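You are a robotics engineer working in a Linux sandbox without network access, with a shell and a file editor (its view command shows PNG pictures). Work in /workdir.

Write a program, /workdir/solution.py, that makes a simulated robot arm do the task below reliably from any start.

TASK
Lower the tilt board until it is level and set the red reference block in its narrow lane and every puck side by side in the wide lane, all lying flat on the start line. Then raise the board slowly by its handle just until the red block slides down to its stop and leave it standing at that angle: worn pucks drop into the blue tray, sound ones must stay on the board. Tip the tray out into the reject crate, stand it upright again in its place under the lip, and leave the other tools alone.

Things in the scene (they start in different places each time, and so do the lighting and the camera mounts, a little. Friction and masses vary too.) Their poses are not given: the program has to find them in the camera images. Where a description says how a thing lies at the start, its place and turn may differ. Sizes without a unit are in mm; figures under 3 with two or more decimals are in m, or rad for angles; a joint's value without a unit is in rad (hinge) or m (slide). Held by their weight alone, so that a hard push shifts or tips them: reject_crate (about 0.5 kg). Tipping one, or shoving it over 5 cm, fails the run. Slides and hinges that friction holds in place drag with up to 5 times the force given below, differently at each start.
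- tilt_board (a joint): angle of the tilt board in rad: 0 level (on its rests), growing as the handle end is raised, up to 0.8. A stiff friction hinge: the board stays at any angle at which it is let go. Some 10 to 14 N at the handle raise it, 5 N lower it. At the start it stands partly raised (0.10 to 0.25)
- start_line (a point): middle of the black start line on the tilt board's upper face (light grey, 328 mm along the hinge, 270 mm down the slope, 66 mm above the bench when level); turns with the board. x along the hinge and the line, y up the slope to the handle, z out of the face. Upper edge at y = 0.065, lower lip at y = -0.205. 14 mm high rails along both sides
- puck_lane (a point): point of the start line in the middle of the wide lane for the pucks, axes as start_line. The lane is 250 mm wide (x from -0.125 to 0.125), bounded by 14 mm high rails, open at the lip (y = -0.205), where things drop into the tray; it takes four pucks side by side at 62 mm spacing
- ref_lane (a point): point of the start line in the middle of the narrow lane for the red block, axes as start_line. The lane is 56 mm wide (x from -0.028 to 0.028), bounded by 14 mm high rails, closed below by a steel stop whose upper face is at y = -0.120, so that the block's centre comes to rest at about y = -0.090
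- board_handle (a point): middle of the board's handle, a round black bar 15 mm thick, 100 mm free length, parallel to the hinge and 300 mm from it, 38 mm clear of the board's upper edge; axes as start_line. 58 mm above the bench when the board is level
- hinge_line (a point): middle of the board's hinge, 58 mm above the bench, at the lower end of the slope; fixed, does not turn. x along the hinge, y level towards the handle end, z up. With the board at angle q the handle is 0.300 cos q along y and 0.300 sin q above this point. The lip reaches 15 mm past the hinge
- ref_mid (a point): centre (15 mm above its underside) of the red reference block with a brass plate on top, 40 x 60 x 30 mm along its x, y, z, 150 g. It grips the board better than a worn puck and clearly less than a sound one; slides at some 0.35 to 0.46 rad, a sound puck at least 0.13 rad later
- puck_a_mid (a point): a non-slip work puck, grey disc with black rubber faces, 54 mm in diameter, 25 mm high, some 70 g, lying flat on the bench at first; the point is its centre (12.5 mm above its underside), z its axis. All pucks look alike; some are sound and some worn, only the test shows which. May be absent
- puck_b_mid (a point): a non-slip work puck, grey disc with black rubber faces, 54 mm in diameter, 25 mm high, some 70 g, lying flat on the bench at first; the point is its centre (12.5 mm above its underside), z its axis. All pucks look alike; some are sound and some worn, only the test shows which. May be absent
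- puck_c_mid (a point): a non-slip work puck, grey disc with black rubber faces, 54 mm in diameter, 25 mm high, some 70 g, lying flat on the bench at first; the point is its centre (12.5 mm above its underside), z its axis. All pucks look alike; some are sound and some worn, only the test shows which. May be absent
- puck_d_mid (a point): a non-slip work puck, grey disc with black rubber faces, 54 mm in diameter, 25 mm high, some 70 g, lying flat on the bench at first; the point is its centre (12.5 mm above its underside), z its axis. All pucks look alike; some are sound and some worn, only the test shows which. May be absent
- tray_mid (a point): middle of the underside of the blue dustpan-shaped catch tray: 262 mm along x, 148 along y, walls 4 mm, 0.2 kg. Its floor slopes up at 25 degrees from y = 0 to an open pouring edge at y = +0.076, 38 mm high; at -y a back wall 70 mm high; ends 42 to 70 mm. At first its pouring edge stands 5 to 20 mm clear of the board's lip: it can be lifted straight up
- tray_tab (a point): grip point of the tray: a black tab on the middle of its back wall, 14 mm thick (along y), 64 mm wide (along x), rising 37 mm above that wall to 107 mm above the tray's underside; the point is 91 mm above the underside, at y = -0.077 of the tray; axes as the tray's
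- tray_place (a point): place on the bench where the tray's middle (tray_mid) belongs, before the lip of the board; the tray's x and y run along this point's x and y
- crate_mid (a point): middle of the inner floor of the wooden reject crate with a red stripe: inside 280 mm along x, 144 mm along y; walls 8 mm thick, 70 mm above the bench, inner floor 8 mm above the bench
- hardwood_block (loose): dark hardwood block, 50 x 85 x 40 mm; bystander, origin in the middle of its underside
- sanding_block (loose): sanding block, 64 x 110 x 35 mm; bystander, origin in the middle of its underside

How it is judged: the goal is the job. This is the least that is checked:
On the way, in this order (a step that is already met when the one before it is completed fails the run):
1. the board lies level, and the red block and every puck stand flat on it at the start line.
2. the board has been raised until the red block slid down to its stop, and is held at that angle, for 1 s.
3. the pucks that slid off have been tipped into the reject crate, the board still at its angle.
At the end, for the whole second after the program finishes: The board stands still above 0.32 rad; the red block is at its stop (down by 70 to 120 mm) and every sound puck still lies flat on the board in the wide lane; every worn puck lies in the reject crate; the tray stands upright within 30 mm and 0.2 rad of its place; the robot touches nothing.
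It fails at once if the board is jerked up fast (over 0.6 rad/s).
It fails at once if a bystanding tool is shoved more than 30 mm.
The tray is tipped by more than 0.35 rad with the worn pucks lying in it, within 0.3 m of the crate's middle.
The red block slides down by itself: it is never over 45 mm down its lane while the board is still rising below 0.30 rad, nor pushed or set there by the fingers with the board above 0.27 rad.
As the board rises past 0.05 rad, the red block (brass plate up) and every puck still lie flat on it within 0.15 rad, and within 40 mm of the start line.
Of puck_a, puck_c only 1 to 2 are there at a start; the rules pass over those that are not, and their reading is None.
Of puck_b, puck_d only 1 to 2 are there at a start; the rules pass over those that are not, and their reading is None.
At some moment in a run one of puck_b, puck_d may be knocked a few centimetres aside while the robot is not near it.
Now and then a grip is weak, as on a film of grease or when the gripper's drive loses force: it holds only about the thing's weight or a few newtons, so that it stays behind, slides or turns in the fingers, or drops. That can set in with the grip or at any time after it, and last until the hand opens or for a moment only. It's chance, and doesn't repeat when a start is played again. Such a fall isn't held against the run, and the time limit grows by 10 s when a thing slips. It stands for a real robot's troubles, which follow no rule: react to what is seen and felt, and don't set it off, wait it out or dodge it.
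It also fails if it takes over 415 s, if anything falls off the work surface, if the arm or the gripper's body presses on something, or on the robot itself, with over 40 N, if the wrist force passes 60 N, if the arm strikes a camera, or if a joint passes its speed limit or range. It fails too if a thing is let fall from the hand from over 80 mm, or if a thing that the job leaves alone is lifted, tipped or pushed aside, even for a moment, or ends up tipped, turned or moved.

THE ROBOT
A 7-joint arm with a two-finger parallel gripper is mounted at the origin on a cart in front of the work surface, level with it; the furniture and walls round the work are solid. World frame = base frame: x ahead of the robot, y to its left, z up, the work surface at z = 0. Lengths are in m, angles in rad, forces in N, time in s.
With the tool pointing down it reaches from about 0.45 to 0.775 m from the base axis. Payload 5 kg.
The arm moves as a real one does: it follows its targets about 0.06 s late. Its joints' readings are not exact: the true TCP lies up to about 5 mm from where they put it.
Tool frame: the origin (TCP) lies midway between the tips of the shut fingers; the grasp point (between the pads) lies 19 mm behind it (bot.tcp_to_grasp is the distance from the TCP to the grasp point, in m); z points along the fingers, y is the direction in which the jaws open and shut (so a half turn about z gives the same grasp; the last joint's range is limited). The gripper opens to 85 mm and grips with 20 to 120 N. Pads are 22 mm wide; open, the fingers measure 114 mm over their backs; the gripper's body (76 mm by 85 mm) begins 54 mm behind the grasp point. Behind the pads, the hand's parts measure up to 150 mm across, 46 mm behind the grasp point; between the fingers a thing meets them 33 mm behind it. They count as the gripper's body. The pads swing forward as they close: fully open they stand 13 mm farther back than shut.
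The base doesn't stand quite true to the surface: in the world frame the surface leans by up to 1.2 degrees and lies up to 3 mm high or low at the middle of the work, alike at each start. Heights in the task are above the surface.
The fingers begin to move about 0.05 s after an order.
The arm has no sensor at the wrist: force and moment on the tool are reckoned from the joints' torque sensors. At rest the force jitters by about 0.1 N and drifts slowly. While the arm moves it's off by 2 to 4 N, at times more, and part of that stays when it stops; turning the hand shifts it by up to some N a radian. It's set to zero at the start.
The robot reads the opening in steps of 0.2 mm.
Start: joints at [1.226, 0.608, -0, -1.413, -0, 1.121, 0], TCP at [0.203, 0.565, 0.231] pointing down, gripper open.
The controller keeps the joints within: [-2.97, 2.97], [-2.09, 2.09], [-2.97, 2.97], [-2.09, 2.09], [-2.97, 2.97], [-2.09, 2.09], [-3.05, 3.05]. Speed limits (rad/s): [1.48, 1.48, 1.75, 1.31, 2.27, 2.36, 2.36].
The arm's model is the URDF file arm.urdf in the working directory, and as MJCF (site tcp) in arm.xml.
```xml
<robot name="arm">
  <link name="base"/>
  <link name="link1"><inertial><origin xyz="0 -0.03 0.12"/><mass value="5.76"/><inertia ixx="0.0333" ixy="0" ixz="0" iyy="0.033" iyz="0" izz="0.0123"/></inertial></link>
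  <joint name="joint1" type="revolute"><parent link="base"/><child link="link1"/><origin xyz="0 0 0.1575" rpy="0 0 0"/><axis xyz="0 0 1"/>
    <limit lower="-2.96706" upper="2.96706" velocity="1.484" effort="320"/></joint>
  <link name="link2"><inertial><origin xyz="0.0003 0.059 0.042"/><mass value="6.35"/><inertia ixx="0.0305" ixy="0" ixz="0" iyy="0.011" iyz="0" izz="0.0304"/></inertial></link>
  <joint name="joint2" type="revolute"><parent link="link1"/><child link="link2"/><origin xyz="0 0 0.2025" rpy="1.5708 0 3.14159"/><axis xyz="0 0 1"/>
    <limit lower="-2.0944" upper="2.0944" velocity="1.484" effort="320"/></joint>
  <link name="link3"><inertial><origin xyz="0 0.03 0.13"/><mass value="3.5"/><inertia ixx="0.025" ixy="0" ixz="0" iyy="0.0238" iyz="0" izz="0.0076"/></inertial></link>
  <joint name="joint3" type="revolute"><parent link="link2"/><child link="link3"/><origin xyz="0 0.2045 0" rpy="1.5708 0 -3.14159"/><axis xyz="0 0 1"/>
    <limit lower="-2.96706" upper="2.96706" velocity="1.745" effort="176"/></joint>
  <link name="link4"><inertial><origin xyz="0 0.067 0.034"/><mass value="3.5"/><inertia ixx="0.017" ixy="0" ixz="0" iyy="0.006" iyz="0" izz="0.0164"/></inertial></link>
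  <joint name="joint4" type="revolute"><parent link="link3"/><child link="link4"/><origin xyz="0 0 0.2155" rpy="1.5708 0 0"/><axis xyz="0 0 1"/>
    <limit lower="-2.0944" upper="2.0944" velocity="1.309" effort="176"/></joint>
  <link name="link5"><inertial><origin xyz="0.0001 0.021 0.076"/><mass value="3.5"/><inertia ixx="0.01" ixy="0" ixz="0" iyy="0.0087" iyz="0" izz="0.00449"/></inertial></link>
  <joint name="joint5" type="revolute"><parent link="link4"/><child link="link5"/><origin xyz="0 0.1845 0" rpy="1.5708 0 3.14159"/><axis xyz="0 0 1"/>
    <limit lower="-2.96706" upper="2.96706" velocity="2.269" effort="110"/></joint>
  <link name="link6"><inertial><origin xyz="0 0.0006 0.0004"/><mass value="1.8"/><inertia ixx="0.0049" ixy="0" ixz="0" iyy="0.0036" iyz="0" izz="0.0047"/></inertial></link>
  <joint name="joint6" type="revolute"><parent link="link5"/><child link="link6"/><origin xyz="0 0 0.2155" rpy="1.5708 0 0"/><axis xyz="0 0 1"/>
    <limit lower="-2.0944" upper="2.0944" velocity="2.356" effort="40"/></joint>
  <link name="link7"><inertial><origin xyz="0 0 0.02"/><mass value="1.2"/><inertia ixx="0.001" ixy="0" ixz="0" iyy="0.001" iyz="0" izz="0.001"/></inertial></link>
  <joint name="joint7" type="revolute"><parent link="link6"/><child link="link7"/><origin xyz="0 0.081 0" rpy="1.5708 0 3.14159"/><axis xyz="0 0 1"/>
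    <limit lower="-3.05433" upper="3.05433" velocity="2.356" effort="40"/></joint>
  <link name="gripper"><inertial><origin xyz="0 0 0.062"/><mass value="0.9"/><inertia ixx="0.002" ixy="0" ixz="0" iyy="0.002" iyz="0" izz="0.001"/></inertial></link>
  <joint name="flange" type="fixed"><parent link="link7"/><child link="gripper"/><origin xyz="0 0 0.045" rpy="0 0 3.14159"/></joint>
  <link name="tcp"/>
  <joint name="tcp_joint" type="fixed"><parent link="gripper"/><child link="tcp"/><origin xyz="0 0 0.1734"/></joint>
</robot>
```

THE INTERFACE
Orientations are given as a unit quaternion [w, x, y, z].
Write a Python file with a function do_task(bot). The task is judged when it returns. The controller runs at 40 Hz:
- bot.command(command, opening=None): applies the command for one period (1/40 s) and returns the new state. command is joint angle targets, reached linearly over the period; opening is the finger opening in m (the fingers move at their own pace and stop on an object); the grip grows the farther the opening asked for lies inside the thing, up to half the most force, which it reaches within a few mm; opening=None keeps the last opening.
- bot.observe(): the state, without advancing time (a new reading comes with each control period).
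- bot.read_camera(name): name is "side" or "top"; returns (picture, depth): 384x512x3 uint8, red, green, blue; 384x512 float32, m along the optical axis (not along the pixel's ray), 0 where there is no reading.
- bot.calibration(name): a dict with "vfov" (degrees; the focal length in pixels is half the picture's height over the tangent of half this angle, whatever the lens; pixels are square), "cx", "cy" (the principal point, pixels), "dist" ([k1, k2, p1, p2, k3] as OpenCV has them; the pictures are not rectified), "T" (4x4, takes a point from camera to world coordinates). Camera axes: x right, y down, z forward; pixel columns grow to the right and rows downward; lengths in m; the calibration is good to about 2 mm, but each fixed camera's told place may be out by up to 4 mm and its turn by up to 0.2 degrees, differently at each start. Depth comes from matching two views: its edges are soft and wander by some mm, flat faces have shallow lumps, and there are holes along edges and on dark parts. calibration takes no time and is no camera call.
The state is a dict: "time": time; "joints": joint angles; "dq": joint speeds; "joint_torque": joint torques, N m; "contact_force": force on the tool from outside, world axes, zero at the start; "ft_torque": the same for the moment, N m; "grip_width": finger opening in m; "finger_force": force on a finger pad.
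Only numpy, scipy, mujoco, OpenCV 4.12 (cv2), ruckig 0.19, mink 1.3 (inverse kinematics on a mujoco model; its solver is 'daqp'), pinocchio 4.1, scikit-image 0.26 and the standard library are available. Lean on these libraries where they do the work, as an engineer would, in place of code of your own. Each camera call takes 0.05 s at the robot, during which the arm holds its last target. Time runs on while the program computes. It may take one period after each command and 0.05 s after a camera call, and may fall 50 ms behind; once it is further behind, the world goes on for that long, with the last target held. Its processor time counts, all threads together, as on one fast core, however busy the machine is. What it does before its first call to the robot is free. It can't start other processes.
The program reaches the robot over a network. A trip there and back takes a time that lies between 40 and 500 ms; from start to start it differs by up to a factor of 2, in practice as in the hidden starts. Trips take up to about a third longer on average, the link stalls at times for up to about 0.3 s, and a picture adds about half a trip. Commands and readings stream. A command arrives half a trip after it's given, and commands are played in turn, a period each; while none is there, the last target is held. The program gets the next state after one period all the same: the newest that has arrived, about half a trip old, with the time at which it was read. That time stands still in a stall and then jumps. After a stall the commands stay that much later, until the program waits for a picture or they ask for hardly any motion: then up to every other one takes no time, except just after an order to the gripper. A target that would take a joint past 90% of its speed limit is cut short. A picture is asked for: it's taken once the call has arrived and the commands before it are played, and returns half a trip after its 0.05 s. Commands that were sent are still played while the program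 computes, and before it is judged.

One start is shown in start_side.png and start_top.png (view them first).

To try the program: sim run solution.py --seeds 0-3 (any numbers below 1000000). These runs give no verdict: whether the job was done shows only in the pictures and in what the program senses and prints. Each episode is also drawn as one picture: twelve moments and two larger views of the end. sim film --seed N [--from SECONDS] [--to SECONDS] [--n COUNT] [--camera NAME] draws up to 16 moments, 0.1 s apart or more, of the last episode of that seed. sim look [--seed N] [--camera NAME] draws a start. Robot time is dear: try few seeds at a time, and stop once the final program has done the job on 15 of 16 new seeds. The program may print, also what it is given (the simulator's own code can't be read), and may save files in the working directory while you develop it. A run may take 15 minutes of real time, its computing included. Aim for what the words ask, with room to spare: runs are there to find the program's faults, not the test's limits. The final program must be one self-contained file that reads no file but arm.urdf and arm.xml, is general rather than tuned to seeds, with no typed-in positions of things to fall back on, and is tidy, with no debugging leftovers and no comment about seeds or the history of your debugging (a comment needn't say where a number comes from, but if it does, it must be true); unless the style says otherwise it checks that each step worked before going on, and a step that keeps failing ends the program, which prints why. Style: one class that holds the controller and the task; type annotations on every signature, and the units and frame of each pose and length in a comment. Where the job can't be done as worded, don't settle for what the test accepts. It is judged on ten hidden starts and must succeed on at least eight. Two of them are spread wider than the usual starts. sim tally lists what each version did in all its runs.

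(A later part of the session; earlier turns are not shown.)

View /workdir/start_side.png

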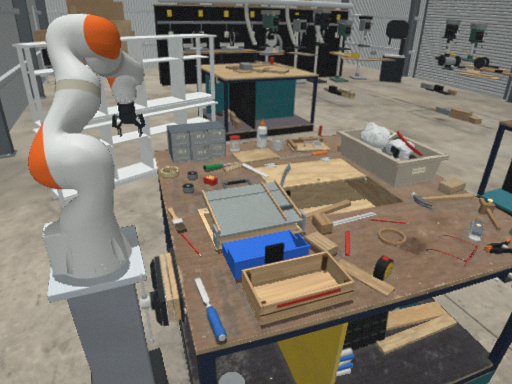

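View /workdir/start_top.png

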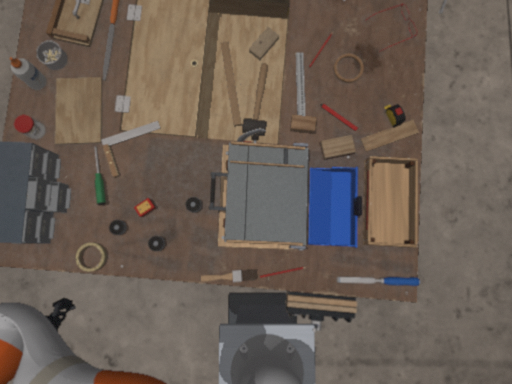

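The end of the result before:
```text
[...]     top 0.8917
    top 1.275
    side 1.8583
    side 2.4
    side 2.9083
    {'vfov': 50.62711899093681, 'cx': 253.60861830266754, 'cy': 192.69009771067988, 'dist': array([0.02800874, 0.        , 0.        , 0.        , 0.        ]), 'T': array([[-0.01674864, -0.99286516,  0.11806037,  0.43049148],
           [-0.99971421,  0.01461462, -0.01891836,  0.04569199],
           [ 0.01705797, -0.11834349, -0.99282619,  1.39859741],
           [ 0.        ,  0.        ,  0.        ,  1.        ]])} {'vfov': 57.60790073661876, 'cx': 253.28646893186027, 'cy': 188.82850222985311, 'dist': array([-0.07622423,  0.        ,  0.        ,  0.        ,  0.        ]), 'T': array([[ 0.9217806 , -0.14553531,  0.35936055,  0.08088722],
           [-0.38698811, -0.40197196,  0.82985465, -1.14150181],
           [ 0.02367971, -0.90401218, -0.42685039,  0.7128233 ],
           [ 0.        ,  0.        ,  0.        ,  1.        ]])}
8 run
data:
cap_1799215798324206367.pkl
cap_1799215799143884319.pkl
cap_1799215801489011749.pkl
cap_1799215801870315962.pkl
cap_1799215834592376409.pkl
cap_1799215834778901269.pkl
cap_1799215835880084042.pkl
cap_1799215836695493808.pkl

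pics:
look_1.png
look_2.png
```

```bash
cd /workdir; cat > dev/view.py <<'E'
import numpy as np, pickle, glob, cv2
def cloud(d,cal):
    f=192/np.tan(np.radians(cal['vfov'])/2)
    K=np.array([[f,0,cal['cx']],[0,f,cal['cy']],[0,0,1]])
    u,v=np.meshgrid(np.arange(512.),np.arange(384.))
    r=cv2.undistortPoints(np.stack([u,v],-1).reshape(-1,1,2),K,cal['dist']).reshape(384,512,2)
    P=np.dstack([r*d[...,None],d])
    return P@cal['T'][:3,:3].T+cal['T'][:3,3]
if __name__=='__main__':
    fs=sorted(glob.glob('data/cap_*'))
    rows=[]
    for f in fs:
        o=pickle.load(open(f,'rb'))
        im,d=o['top'][0]
        P=cloud(d,o['top_cal'])
        h=cv2.applyColorMap(np.clip((P[...,2]+.02)/.17*255,0,255).astype(np.uint8),cv2.COLORMAP_TURBO); h[d==0]=0
        rows.append(cv2.resize(np.hstack([im[80:310,40:480,::-1],h[80:310,40:480]]),None,fx=2,fy=2,interpolation=cv2.INTER_NEAREST))
    cv2.imwrite('/tmp/a.png',np.vstack(rows[:4]));cv2.imwrite('/tmp/b.png',np.vstack(rows[4:]))
E
python3 dev/view.py
```

View /tmp/a.png

View /tmp/b.png

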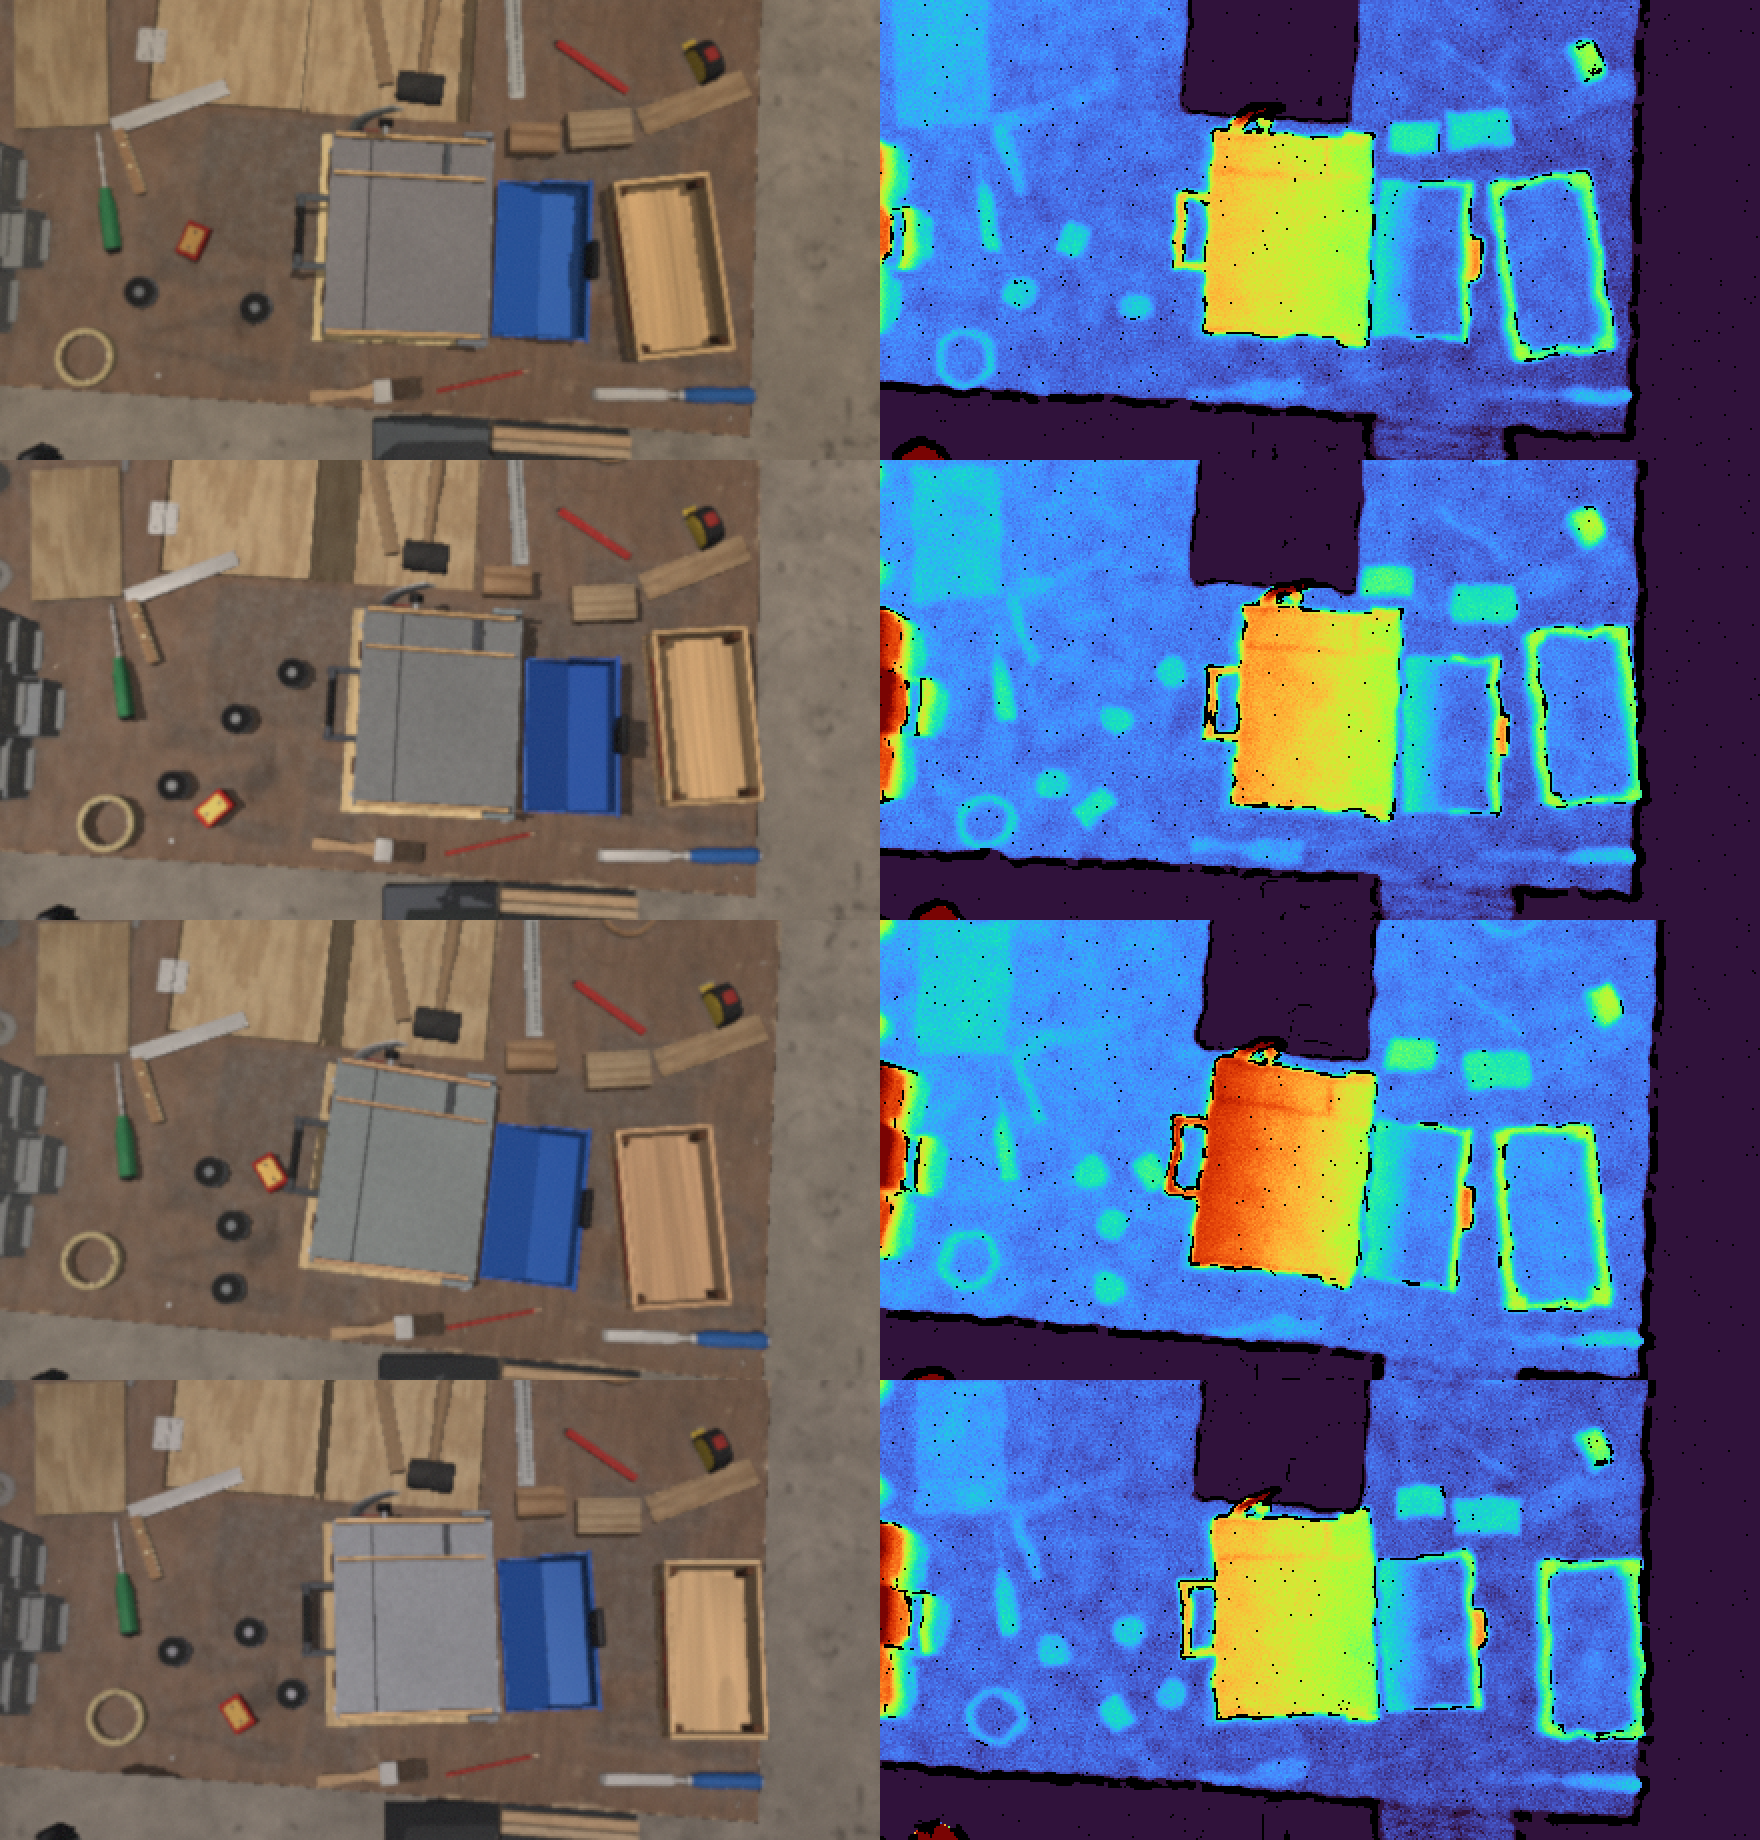

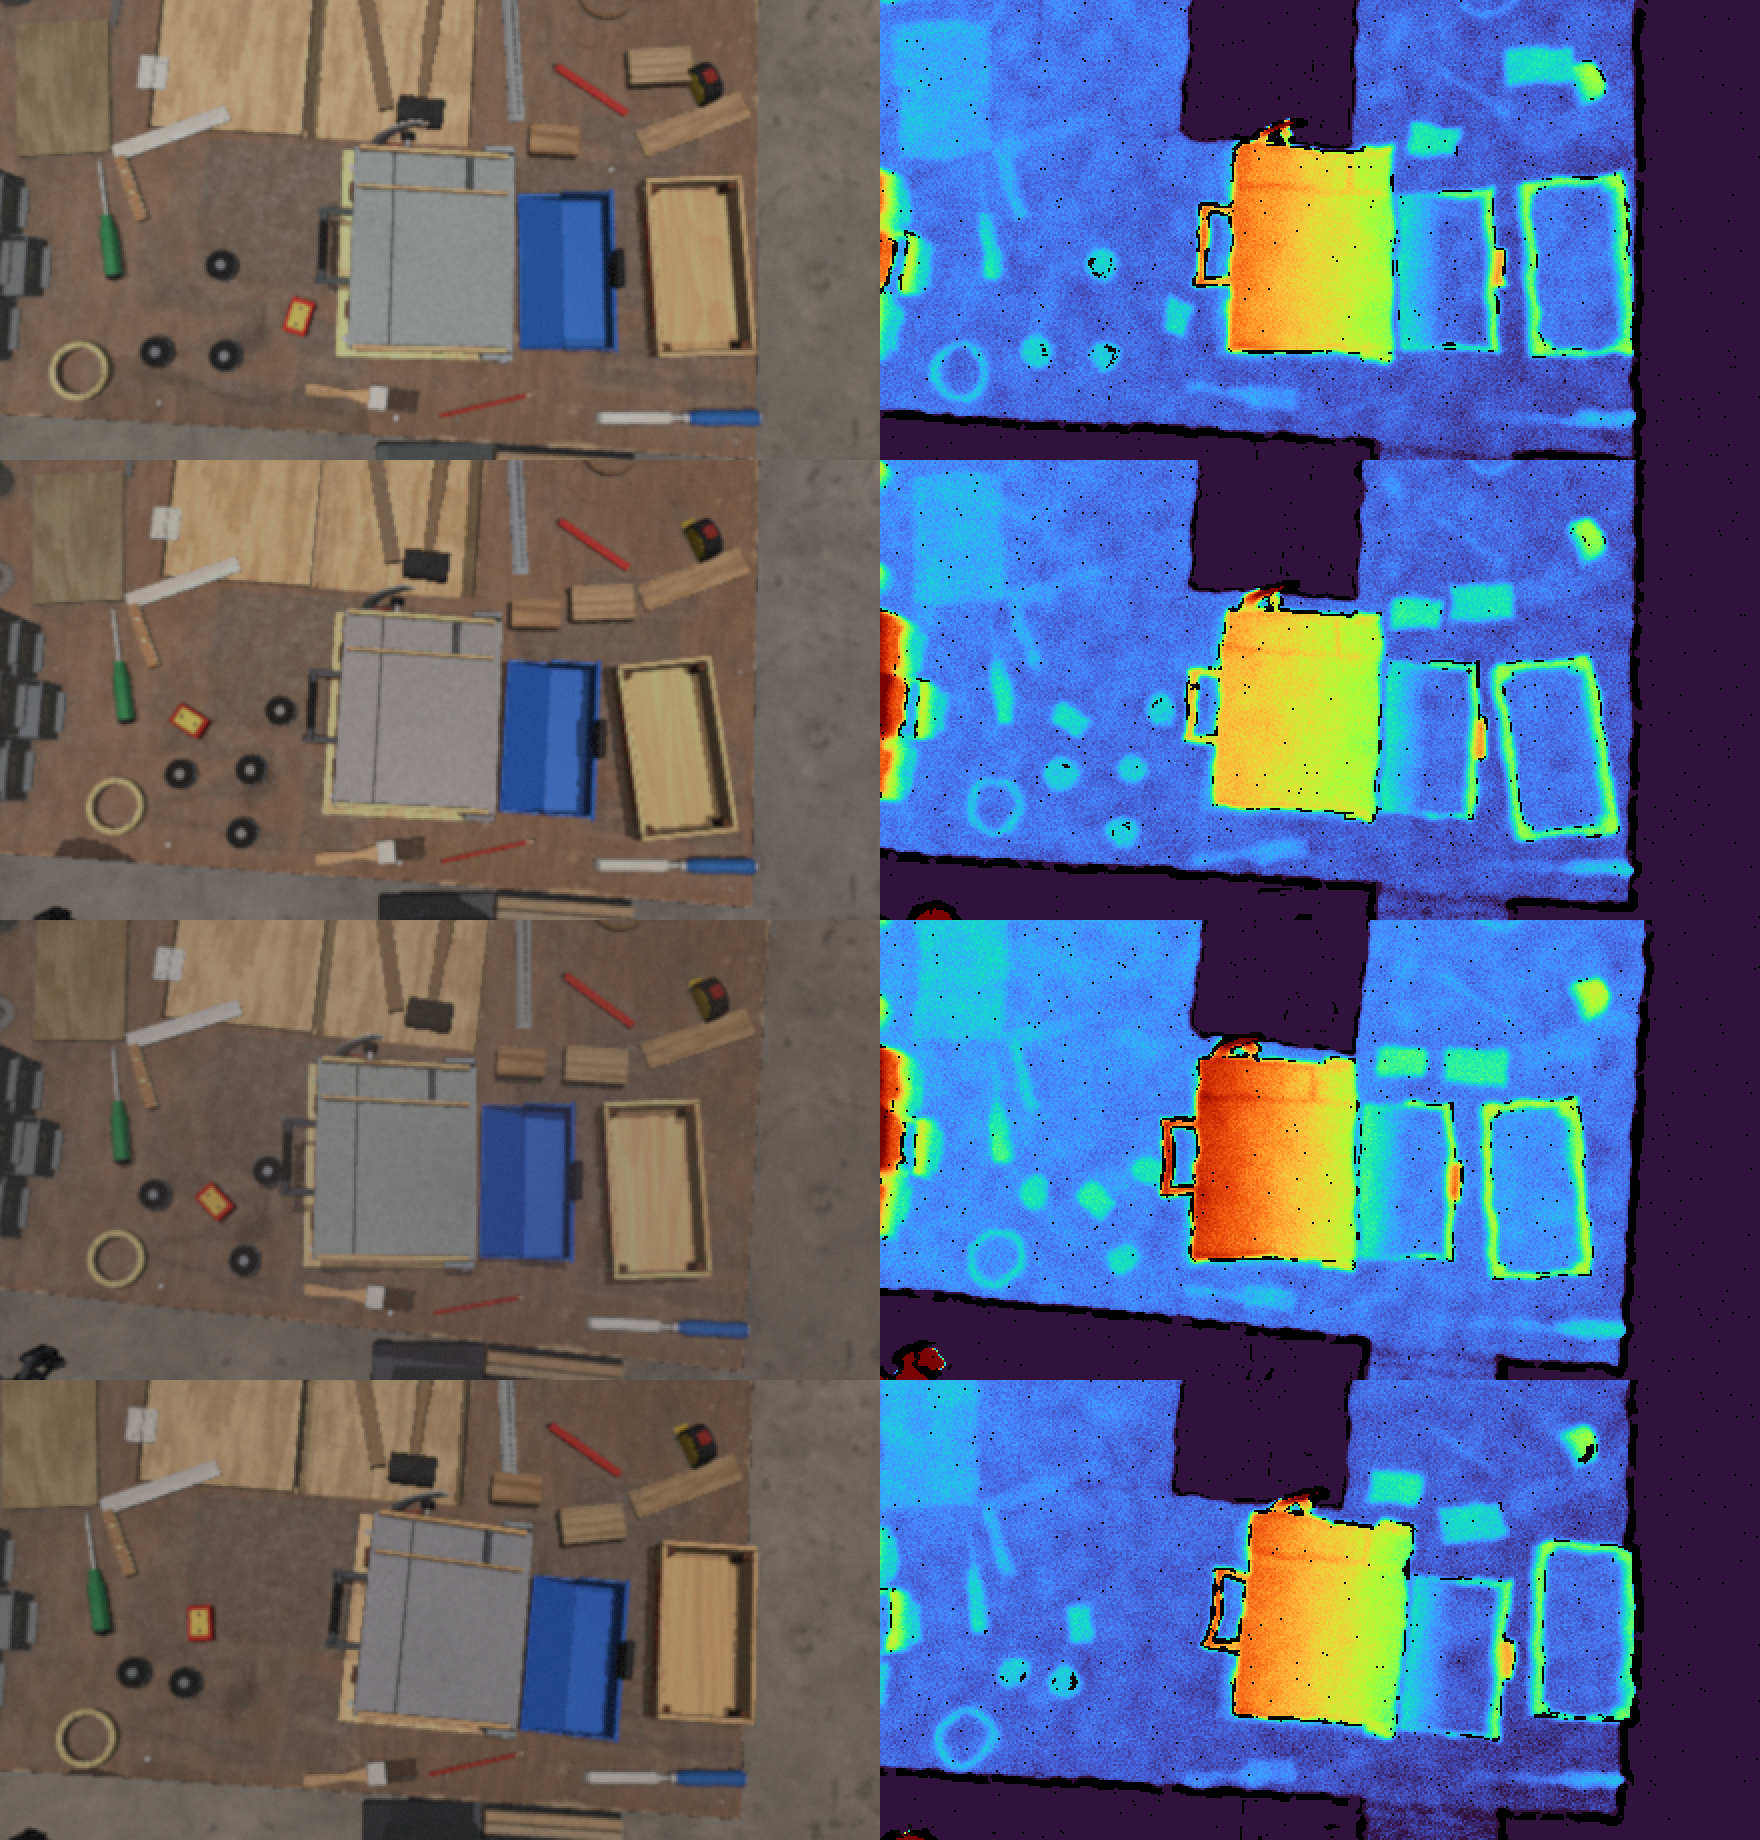

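```bash
cd /workdir; cat > dev/v2.py <<'E'
import numpy as np, pickle, glob, cv2
from view import cloud
for f in sorted(glob.glob('data/cap_*')):
    o=pickle.load(open(f,'rb'))
    for cam in ['top','side']:
        R=[]
        for im,d in o[cam]:
            P=cloud(d,o[cam+'_cal'])
            m=(d>0)&(P[...,0]>.42)&(P[...,0]<.85)&(abs(P[...,1])<.55)&(abs(P[...,2])<.025)
            p=P[m];A=np.c_[p[:,0]-.6,p[:,1],np.ones(len(p))];k=np.ones(len(p),bool)
            for t in [.01,.006,.004,.004,.004]:
                c=np.linalg.lstsq(A[k],p[k,2],rcond=None)[0];k=abs(A@c-p[:,2])<t
            r=P[...,2]-(c[0]*(P[...,0]-.6)+c[1]*P[...,1]+c[2]); R.append(np.where(m&(abs(r)<.008),r,np.nan))
        print(cam,np.round(c*1000,1),'sd',np.nanstd(R[0]).round(4),'diff',np.nanstd(R[0]-R[1]).round(4),end=' | ')
    print()
o=pickle.load(open(sorted(glob.glob('data/cap_*'))[2],'rb'))
a=np.mean([x[0] for x in o['top']],0).astype(np.uint8)[120:260,120:440,::-1]
b=np.mean([x[0] for x in o['side']],0).astype(np.uint8)[150:330,150:390,::-1]
cv2.imwrite('/tmp/a.png',np.vstack([cv2.resize(a,None,fx=4.5,fy=4.5,interpolation=cv2.INTER_CUBIC),cv2.resize(b,None,fx=6,fy=6,interpolation=cv2.INTER_CUBIC)]))
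E
python3 dev/v2.py
```

View /tmp/a.png

```text
top [-0.4  6.2  1.3] sd 0.0037 diff 0.0041 | side [-10.8  14.6   5.3] sd 0.0041 diff 0.0025 | 
top [0.3 4.4 6.3] sd 0.0038 diff 0.0042 | side [-7.5 10.6  9.4] sd 0.0039 diff 0.0027 | 
top [3.5 5.2 9.4] sd 0.0038 diff 0.0041 | side [-4.3 38.1 16. ] sd 0.0035 diff 0.0024 | 
top [-3.2  1.1  0.8] sd 0.0038 diff 0.0042 | side [-14.1  13.7   3.6] sd 0.0038 diff 0.0025 | 
top [-2.2  2.7  2.1] sd 0.0038 diff 0.0041 | side [-16.4  12.5   8.6] sd 0.0041 diff 0.0025 | 
top [-4.9  3.5  3. ] sd 0.0037 diff 0.0043 | side [ 0.9 17.  12.4] sd 0.0035 diff 0.0024 | 
top [3.  3.2 9.6] sd 0.0038 diff 0.0042 | side [ 6.8 44.1 19. ] sd 0.0033 diff 0.0026 | 
top [2.3 3.1 0.4] sd 0.0037 diff 0.0042 | side [-16.9  12.1   6.9] sd 0.0038 diff 0.0027 |
```

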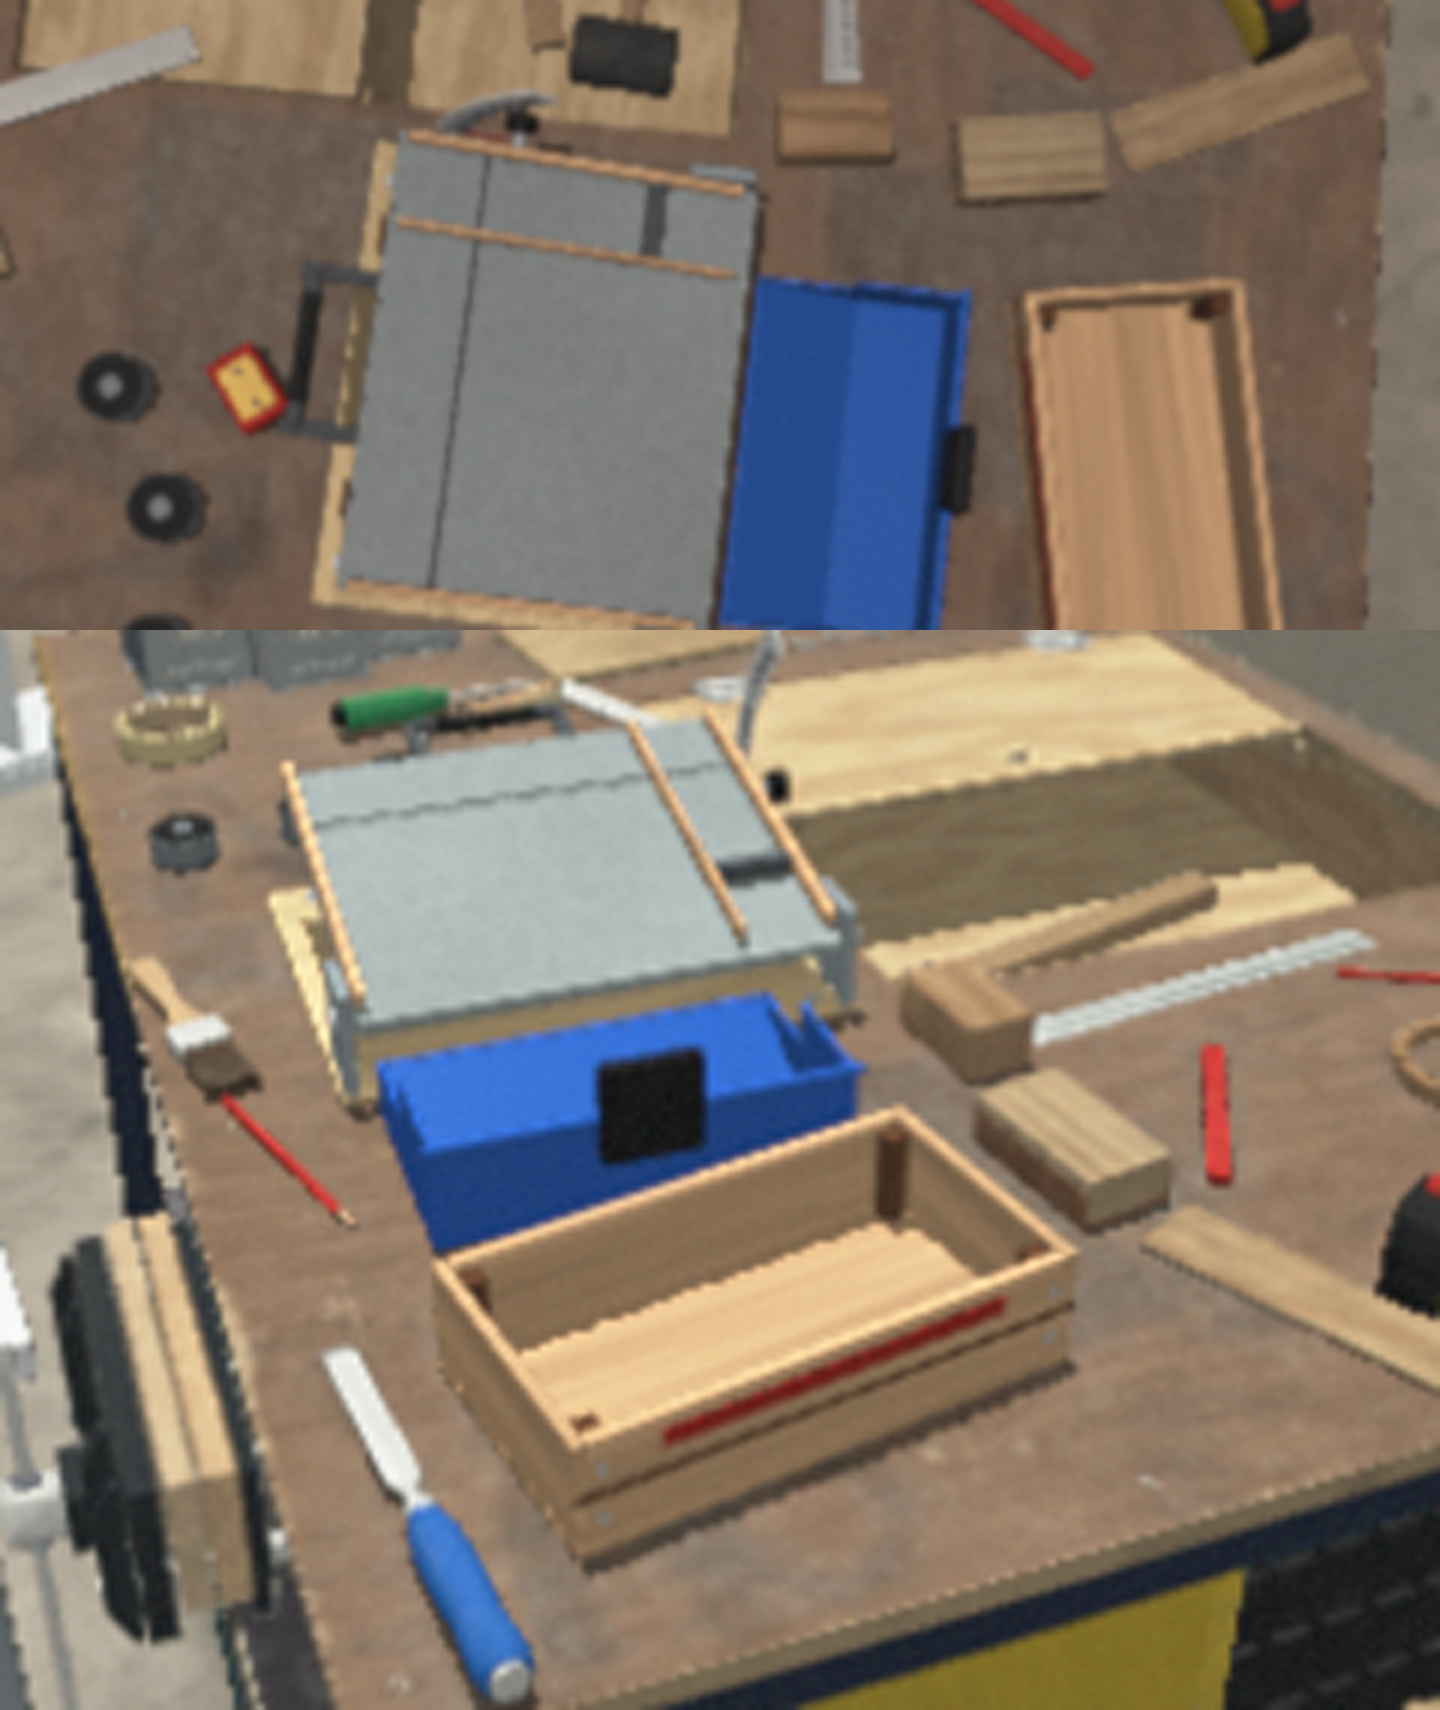

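```bash
cd /workdir; cat > dev/p1.py <<'E'
import numpy as np, pickle, glob, cv2
from scipy import ndimage as ndi, optimize
from scipy.spatial.transform import Rotation as Ro
from view import cloud
def pose(x,y,z,yaw=0,tilt=0):
    T=np.eye(4);T[:3,:3]=Ro.from_euler('ZX',[yaw,tilt]).as_matrix();T[:3,3]=x,y,z;return T
def ap(T,p): return p@T[:3,:3].T+T[:3,3]
def proj(cal,T,p):
    f=192/np.tan(np.radians(cal['vfov'])/2);c=ap(np.linalg.inv(T),p);n=c[...,:2]/c[...,2:]
    return n*(1+cal['dist'][0]*(n**2).sum(-1,keepdims=True))*f+[cal['cx'],cal['cy']]
def samp(im,uv): return ndi.map_coordinates(im,[uv[...,1],uv[...,0]],order=1)
outs=[]
for f in sorted(glob.glob('data/cap_*')):
    o=pickle.load(open(f,'rb'));cal=o['top_cal']
    im=np.mean([x[0] for x in o['top']],0).astype(np.float32)
    D=np.array([x[1] for x in o['top']]);d=D.sum(0)/np.maximum((D>0).sum(0),1);d=cv2.medianBlur(d.astype(np.float32),3)
    P=cloud(d,cal)
    m=(d>0)&(P[...,0]>.38)&(P[...,0]<.95)&(abs(P[...,1])<.6)&(abs(P[...,2])<.03)
    p=P[m];A=np.c_[p[:,0]-.6,p[:,1],np.ones(len(p))];k=np.ones(len(p),bool)
    for t in [.012,.008,.006,.005,.005,.005]:
        c=np.linalg.lstsq(A[k],p[k,2],rcond=None)[0];k=abs(A@c-p[:,2])<t
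    B=np.eye(4);B[:3,:3]=Ro.from_rotvec([c[1],-c[0],0]).as_matrix();B[:3,3]=0,0,c[2]-.6*c[0]
    T=np.linalg.inv(B)@cal['T'];P=ap(np.linalg.inv(B),P)
    sat=(im.max(2)-im.min(2))/im.max(2)
    m=(d>0)&(P[...,2]>.05)&(P[...,2]<.2)&(sat<.2)&(P[...,0]>.35)&(abs(P[...,1])<.4)
    m=ndi.binary_opening(ndi.binary_fill_holes(m),iterations=3);L,n=ndi.label(m);m=L==np.argmax(np.bincount(L[L>0]))
    p=P[ndi.binary_erosion(m,iterations=3)&(d>0)];g=np.linalg.lstsq(np.c_[p[:,:2],np.ones(len(p))],p[:,2],rcond=None)[0]
    q=np.arctan(np.hypot(*g[:2]));yaw=np.arctan2(-g[0],g[1]);cc=p.mean(0)
    H=pose(cc[0],cc[1],0,yaw)@pose(.03,-.12*np.cos(q),.058)
    wood=(im[...,0]-im[...,2])/im.sum(2);gr=cv2.GaussianBlur(im.mean(2),(0,0),.7)
    def face(H,q): return H@pose(0,0,0,0,q)@pose(0,.19,.008)
    xs=np.linspace(-.14,.08,40)
    def sc(v):
        F=face(H@pose(0,v[0],0,v[1]),q)
        s=lambda y:samp(gr,proj(cal,T,ap(F,np.c_[xs,xs*0+y,xs*0]))).mean()
        return s(0)-.5*(s(.008)+s(-.008))
    v=optimize.brute(sc,[(-.025,.025),(-.1,.1)],Ns=21);H=H@pose(0,v[0],0,v[1])
    l=ap(np.linalg.inv(H),p);q2=np.mean(np.arctan2(l[:,2],l[:,1])-np.arcsin(.008/np.hypot(l[:,1],l[:,2])),where=l[:,1]>.12)
    F=face(H,q2)
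    X,Y=np.meshgrid(np.arange(-.22,.22,.001),np.arange(-.15,.05,.002))
    pr=samp(wood,proj(cal,T,ap(F,np.dstack([X,Y,X*0+.012])))).mean(0)
    from scipy.signal import find_peaks
    pk=X[0][find_peaks(pr,prominence=.03)[0]]
    mid=pk[np.argmin(abs(pk-.096))];H=H@pose(mid-.096,0,0);F=face(H,q2)
    print(np.round(c*1000,1),'q',q.round(3),q2.round(3),'yaw',round(yaw,3),round(yaw+v[1],3),'H',H[:2,3].round(3),'rails',(pk-mid+.096).round(3))
    X,Y=np.meshgrid(np.arange(-.22,.22,.001),np.arange(.15,-.25,-.001))
    uv=proj(cal,T,ap(F,np.dstack([X,Y,X*0]))).astype(np.float32)
    r=cv2.remap(im,uv[...,0],uv[...,1],cv2.INTER_CUBIC).clip(0,255).astype(np.uint8)[...,::-1].copy()
    for x,y in [(0,.11),(-.05,.11),(.05,.11),(0,0),(.164,.065),(-.164,.065),(.164,-.205),(-.164,-.205),(.128,0),(.128,-.12),(-.032,0)]:
        cv2.circle(r,(int(220+x*1000),int(150-y*1000)),2,(0,255,0),-1)
    outs.append(r)
cv2.imwrite('/tmp/a.png',np.vstack([np.hstack(outs[:4]),np.hstack(outs[4:])]))
E
python3 dev/p1.py
```

View /tmp/a.png

```text
[2.3 8.  0.5] q 0.006 0.041 yaw -1.245 -1.195 H [0.488 0.006] rails [0.096]
/workdir/dev/p1.py:38: RuntimeWarning: invalid value encountered in arcsin
  l=ap(np.linalg.inv(H),p);q2=np.mean(np.arctan2(l[:,2],l[:,1])-np.arcsin(.008/np.hypot(l[:,1],l[:,2])),where=l[:,1]>.12)
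Traceback (most recent call last):
  File "/workdir/dev/p1.py", line 44, in <module>
    mid=pk[np.argmin(abs(pk-.096))];H=H@pose(mid-.096,0,0);F=face(H,q2)
           ~~~~~~~~~^^^^^^^^^^^^^^
ValueError: attempt to get argmin of an empty sequence
```

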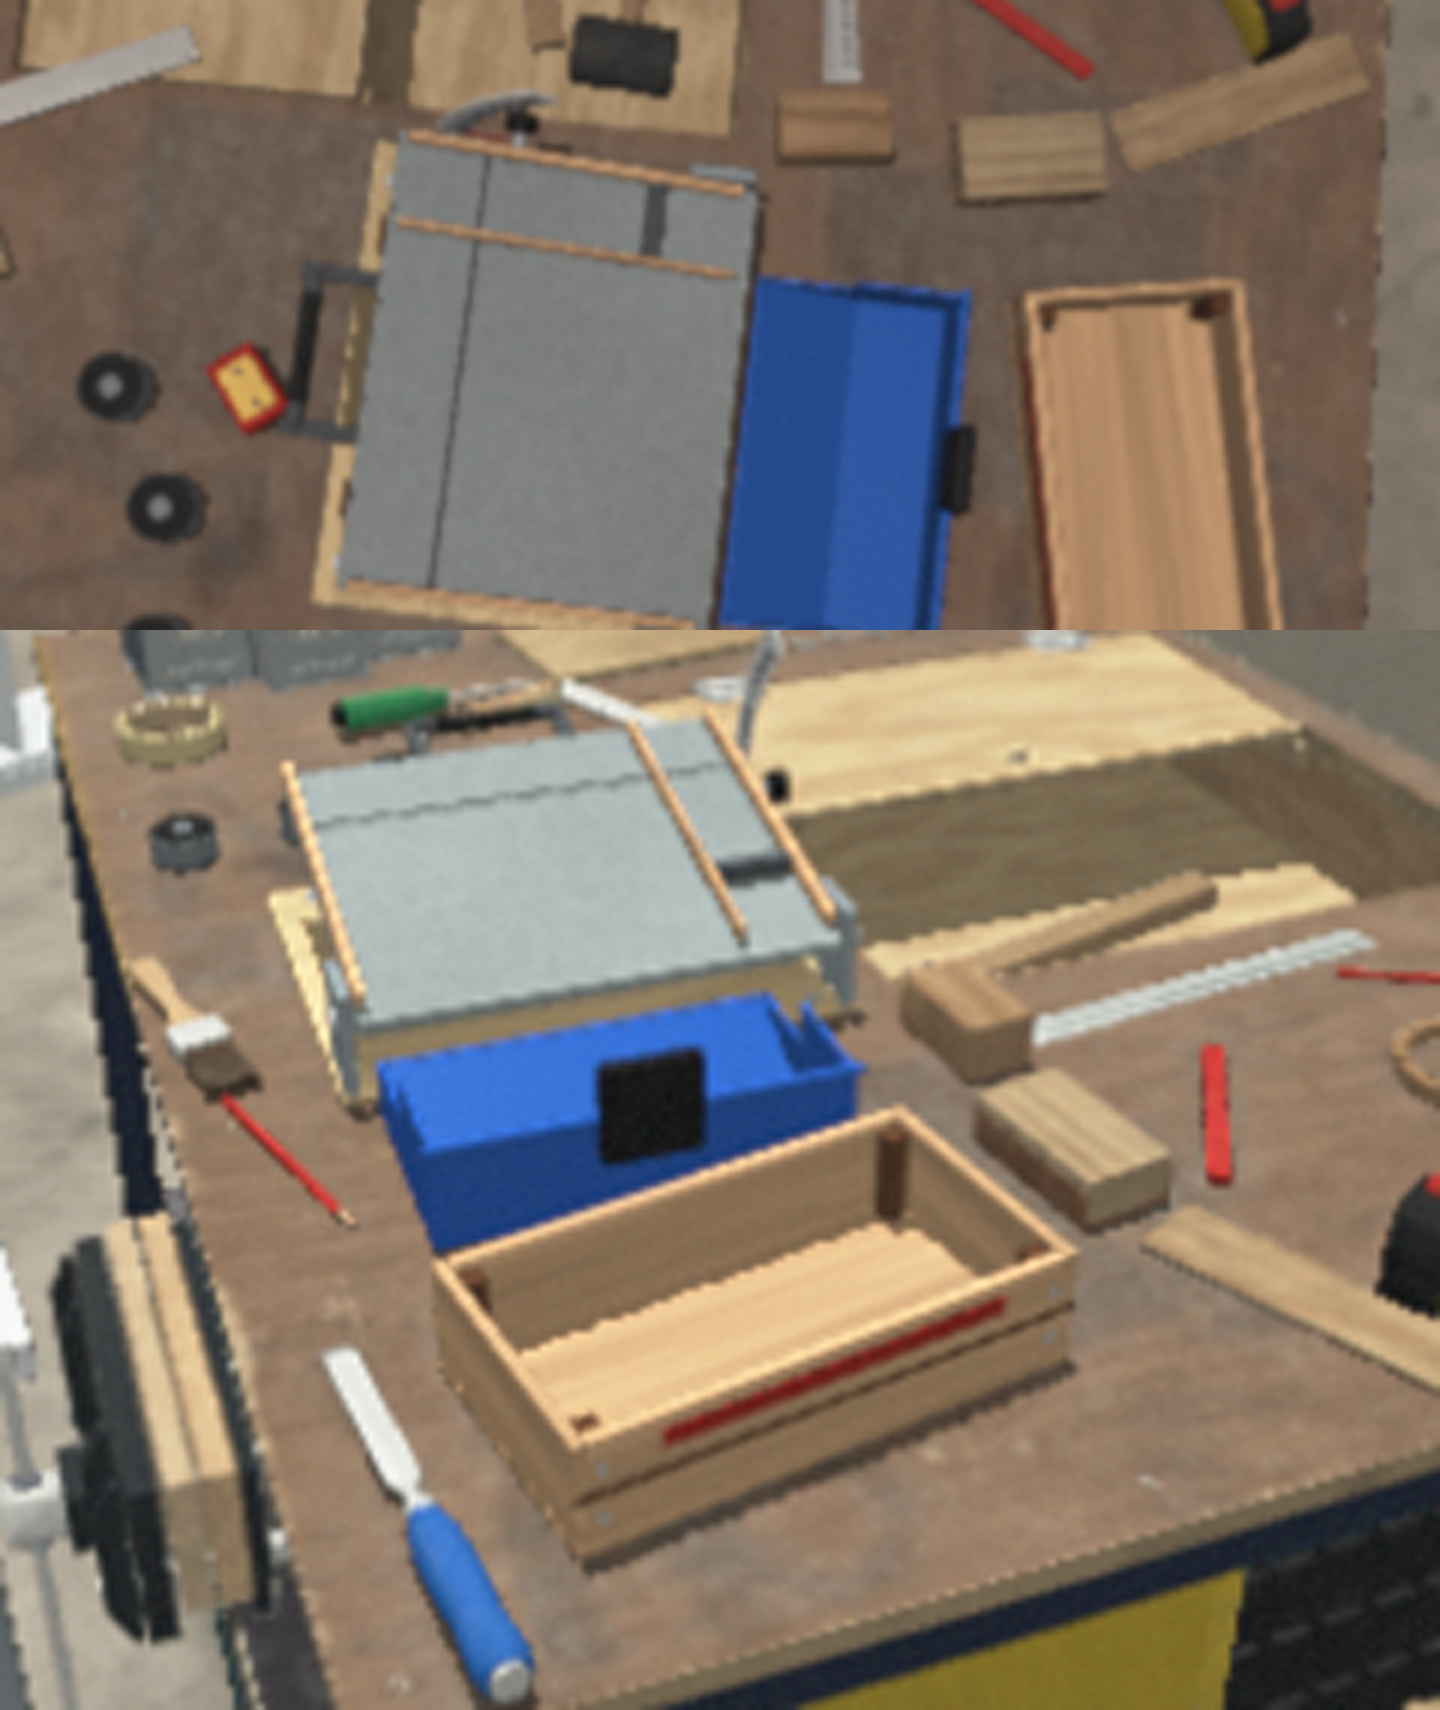

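```bash
cd /workdir; sed -i 's/^    q=np.arctan(np.hypot(\*g\[:2\]));/    print(len(p),p.min(0),p.max(0),g,np.median(sat[m]))\n&/' dev/p1.py; python3 dev/p1.py 2>&1 | head -5; python3 -c "
import pickle,glob,numpy as np,sys
sys.path.insert(0,'dev')
from view import cloud
o=pickle.load(open(sorted(glob.glob('data/cap_*'))[0],'rb'))
im,d=o['top'][0]
print(cloud(d,o['top_cal'])[200,200:300:6].round(3), im[200,200:300:6])"
```

```text
/workdir/dev/p1.py:39: RuntimeWarning: invalid value encountered in arcsin
  l=ap(np.linalg.inv(H),p);q2=np.mean(np.arctan2(l[:,2],l[:,1])-np.arcsin(.008/np.hypot(l[:,1],l[:,2])),where=l[:,1]>.12)
7079 [ 0.41671381 -0.06029681 -0.00163987] [0.71471714 0.24832442 0.09907346] [0.00611149 0.00206722 0.07103096] 0.08398948
[2.3 8.  0.5] q 0.006 0.041 yaw -1.245 -1.195 H [0.488 0.006] rails [0.096]
6818 [ 0.40327246 -0.10584854 -0.00378694] [0.70744199 0.20623671 0.10040408] [0.00878475 0.02288292 0.07143913] 0.0360111
[[ 0.565  0.222  0.008]
 [ 0.557  0.191  0.09 ]
 [ 0.556  0.172  0.09 ]
 [ 0.556  0.152  0.089]
 [ 0.556  0.133  0.088]
 [ 0.556  0.114  0.083]
 [ 0.556  0.095  0.076]
 [ 0.556  0.075  0.075]
 [ 0.555  0.055  0.077]
 [ 0.555  0.035  0.074]
 [ 0.555  0.016  0.07 ]
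 [ 0.555 -0.004  0.064]
 [ 0.554 -0.024  0.069]
 [ 0.554 -0.044  0.064]
 [ 0.556 -0.065  0.047]
 [ 0.556 -0.086  0.036]
 [ 0.557 -0.107  0.026]] [[204 175 123]
 [128 121 117]
 [128 120 116]
 [128 121 117]
 [109 103 100]
 [122 116 112]
 [120 113 110]
 [121 114 110]
 [125 117 113]
 [127 120 115]
 [127 120 118]
 [125 118 113]
 [124 118 114]
 [122 117 113]
 [121 114 111]
 [ 38  80 149]
 [ 41  82 152]]
```

```bash
cd /workdir; sed -i 's/ndi.binary_opening(ndi.binary_fill_holes(m),iterations=3)/ndi.binary_opening(ndi.binary_closing(m),iterations=4)/' dev/p1.py; python3 dev/p1.py 2>&1 | grep rails
```

View /tmp/a.png

```text
[2.3 8.  0.5] q 0.102 0.093 yaw -0.066 -0.052 H [ 0.559 -0.052] rails [-0.161  0.096  0.16 ]
[4.2 7.  5.4] q 0.135 0.121 yaw -0.151 -0.08 H [ 0.545 -0.092] rails [-0.161  0.096  0.16 ]
[4.8 6.5 8.7] q 0.22 0.213 yaw -0.151 -0.115 H [ 0.555 -0.024] rails [-0.16   0.096  0.159  0.212]
[ 0.9  3.2 -0.4] q 0.118 0.105 yaw -0.105 0.021 H [ 0.578 -0.053] rails [-0.163  0.096  0.159]
[2.5 4.3 1.4] q 0.181 0.166 yaw -0.089 -0.052 H [ 0.572 -0.092] rails [-0.162  0.096  0.159]
[-0.2  4.8  2.3] q 0.112 0.101 yaw -0.167 -0.066 H [ 0.551 -0.063] rails [0.096 0.218]
[6.4 4.9 8.6] q 0.228 0.223 yaw -0.021 0.013 H [ 0.565 -0.032] rails [-0.162  0.096  0.159  0.212]
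[ 6.9  5.4 -0.7] q 0.201 0.189 yaw -0.131 -0.11 H [ 0.551 -0.124] rails [-0.162  0.096  0.159]
```

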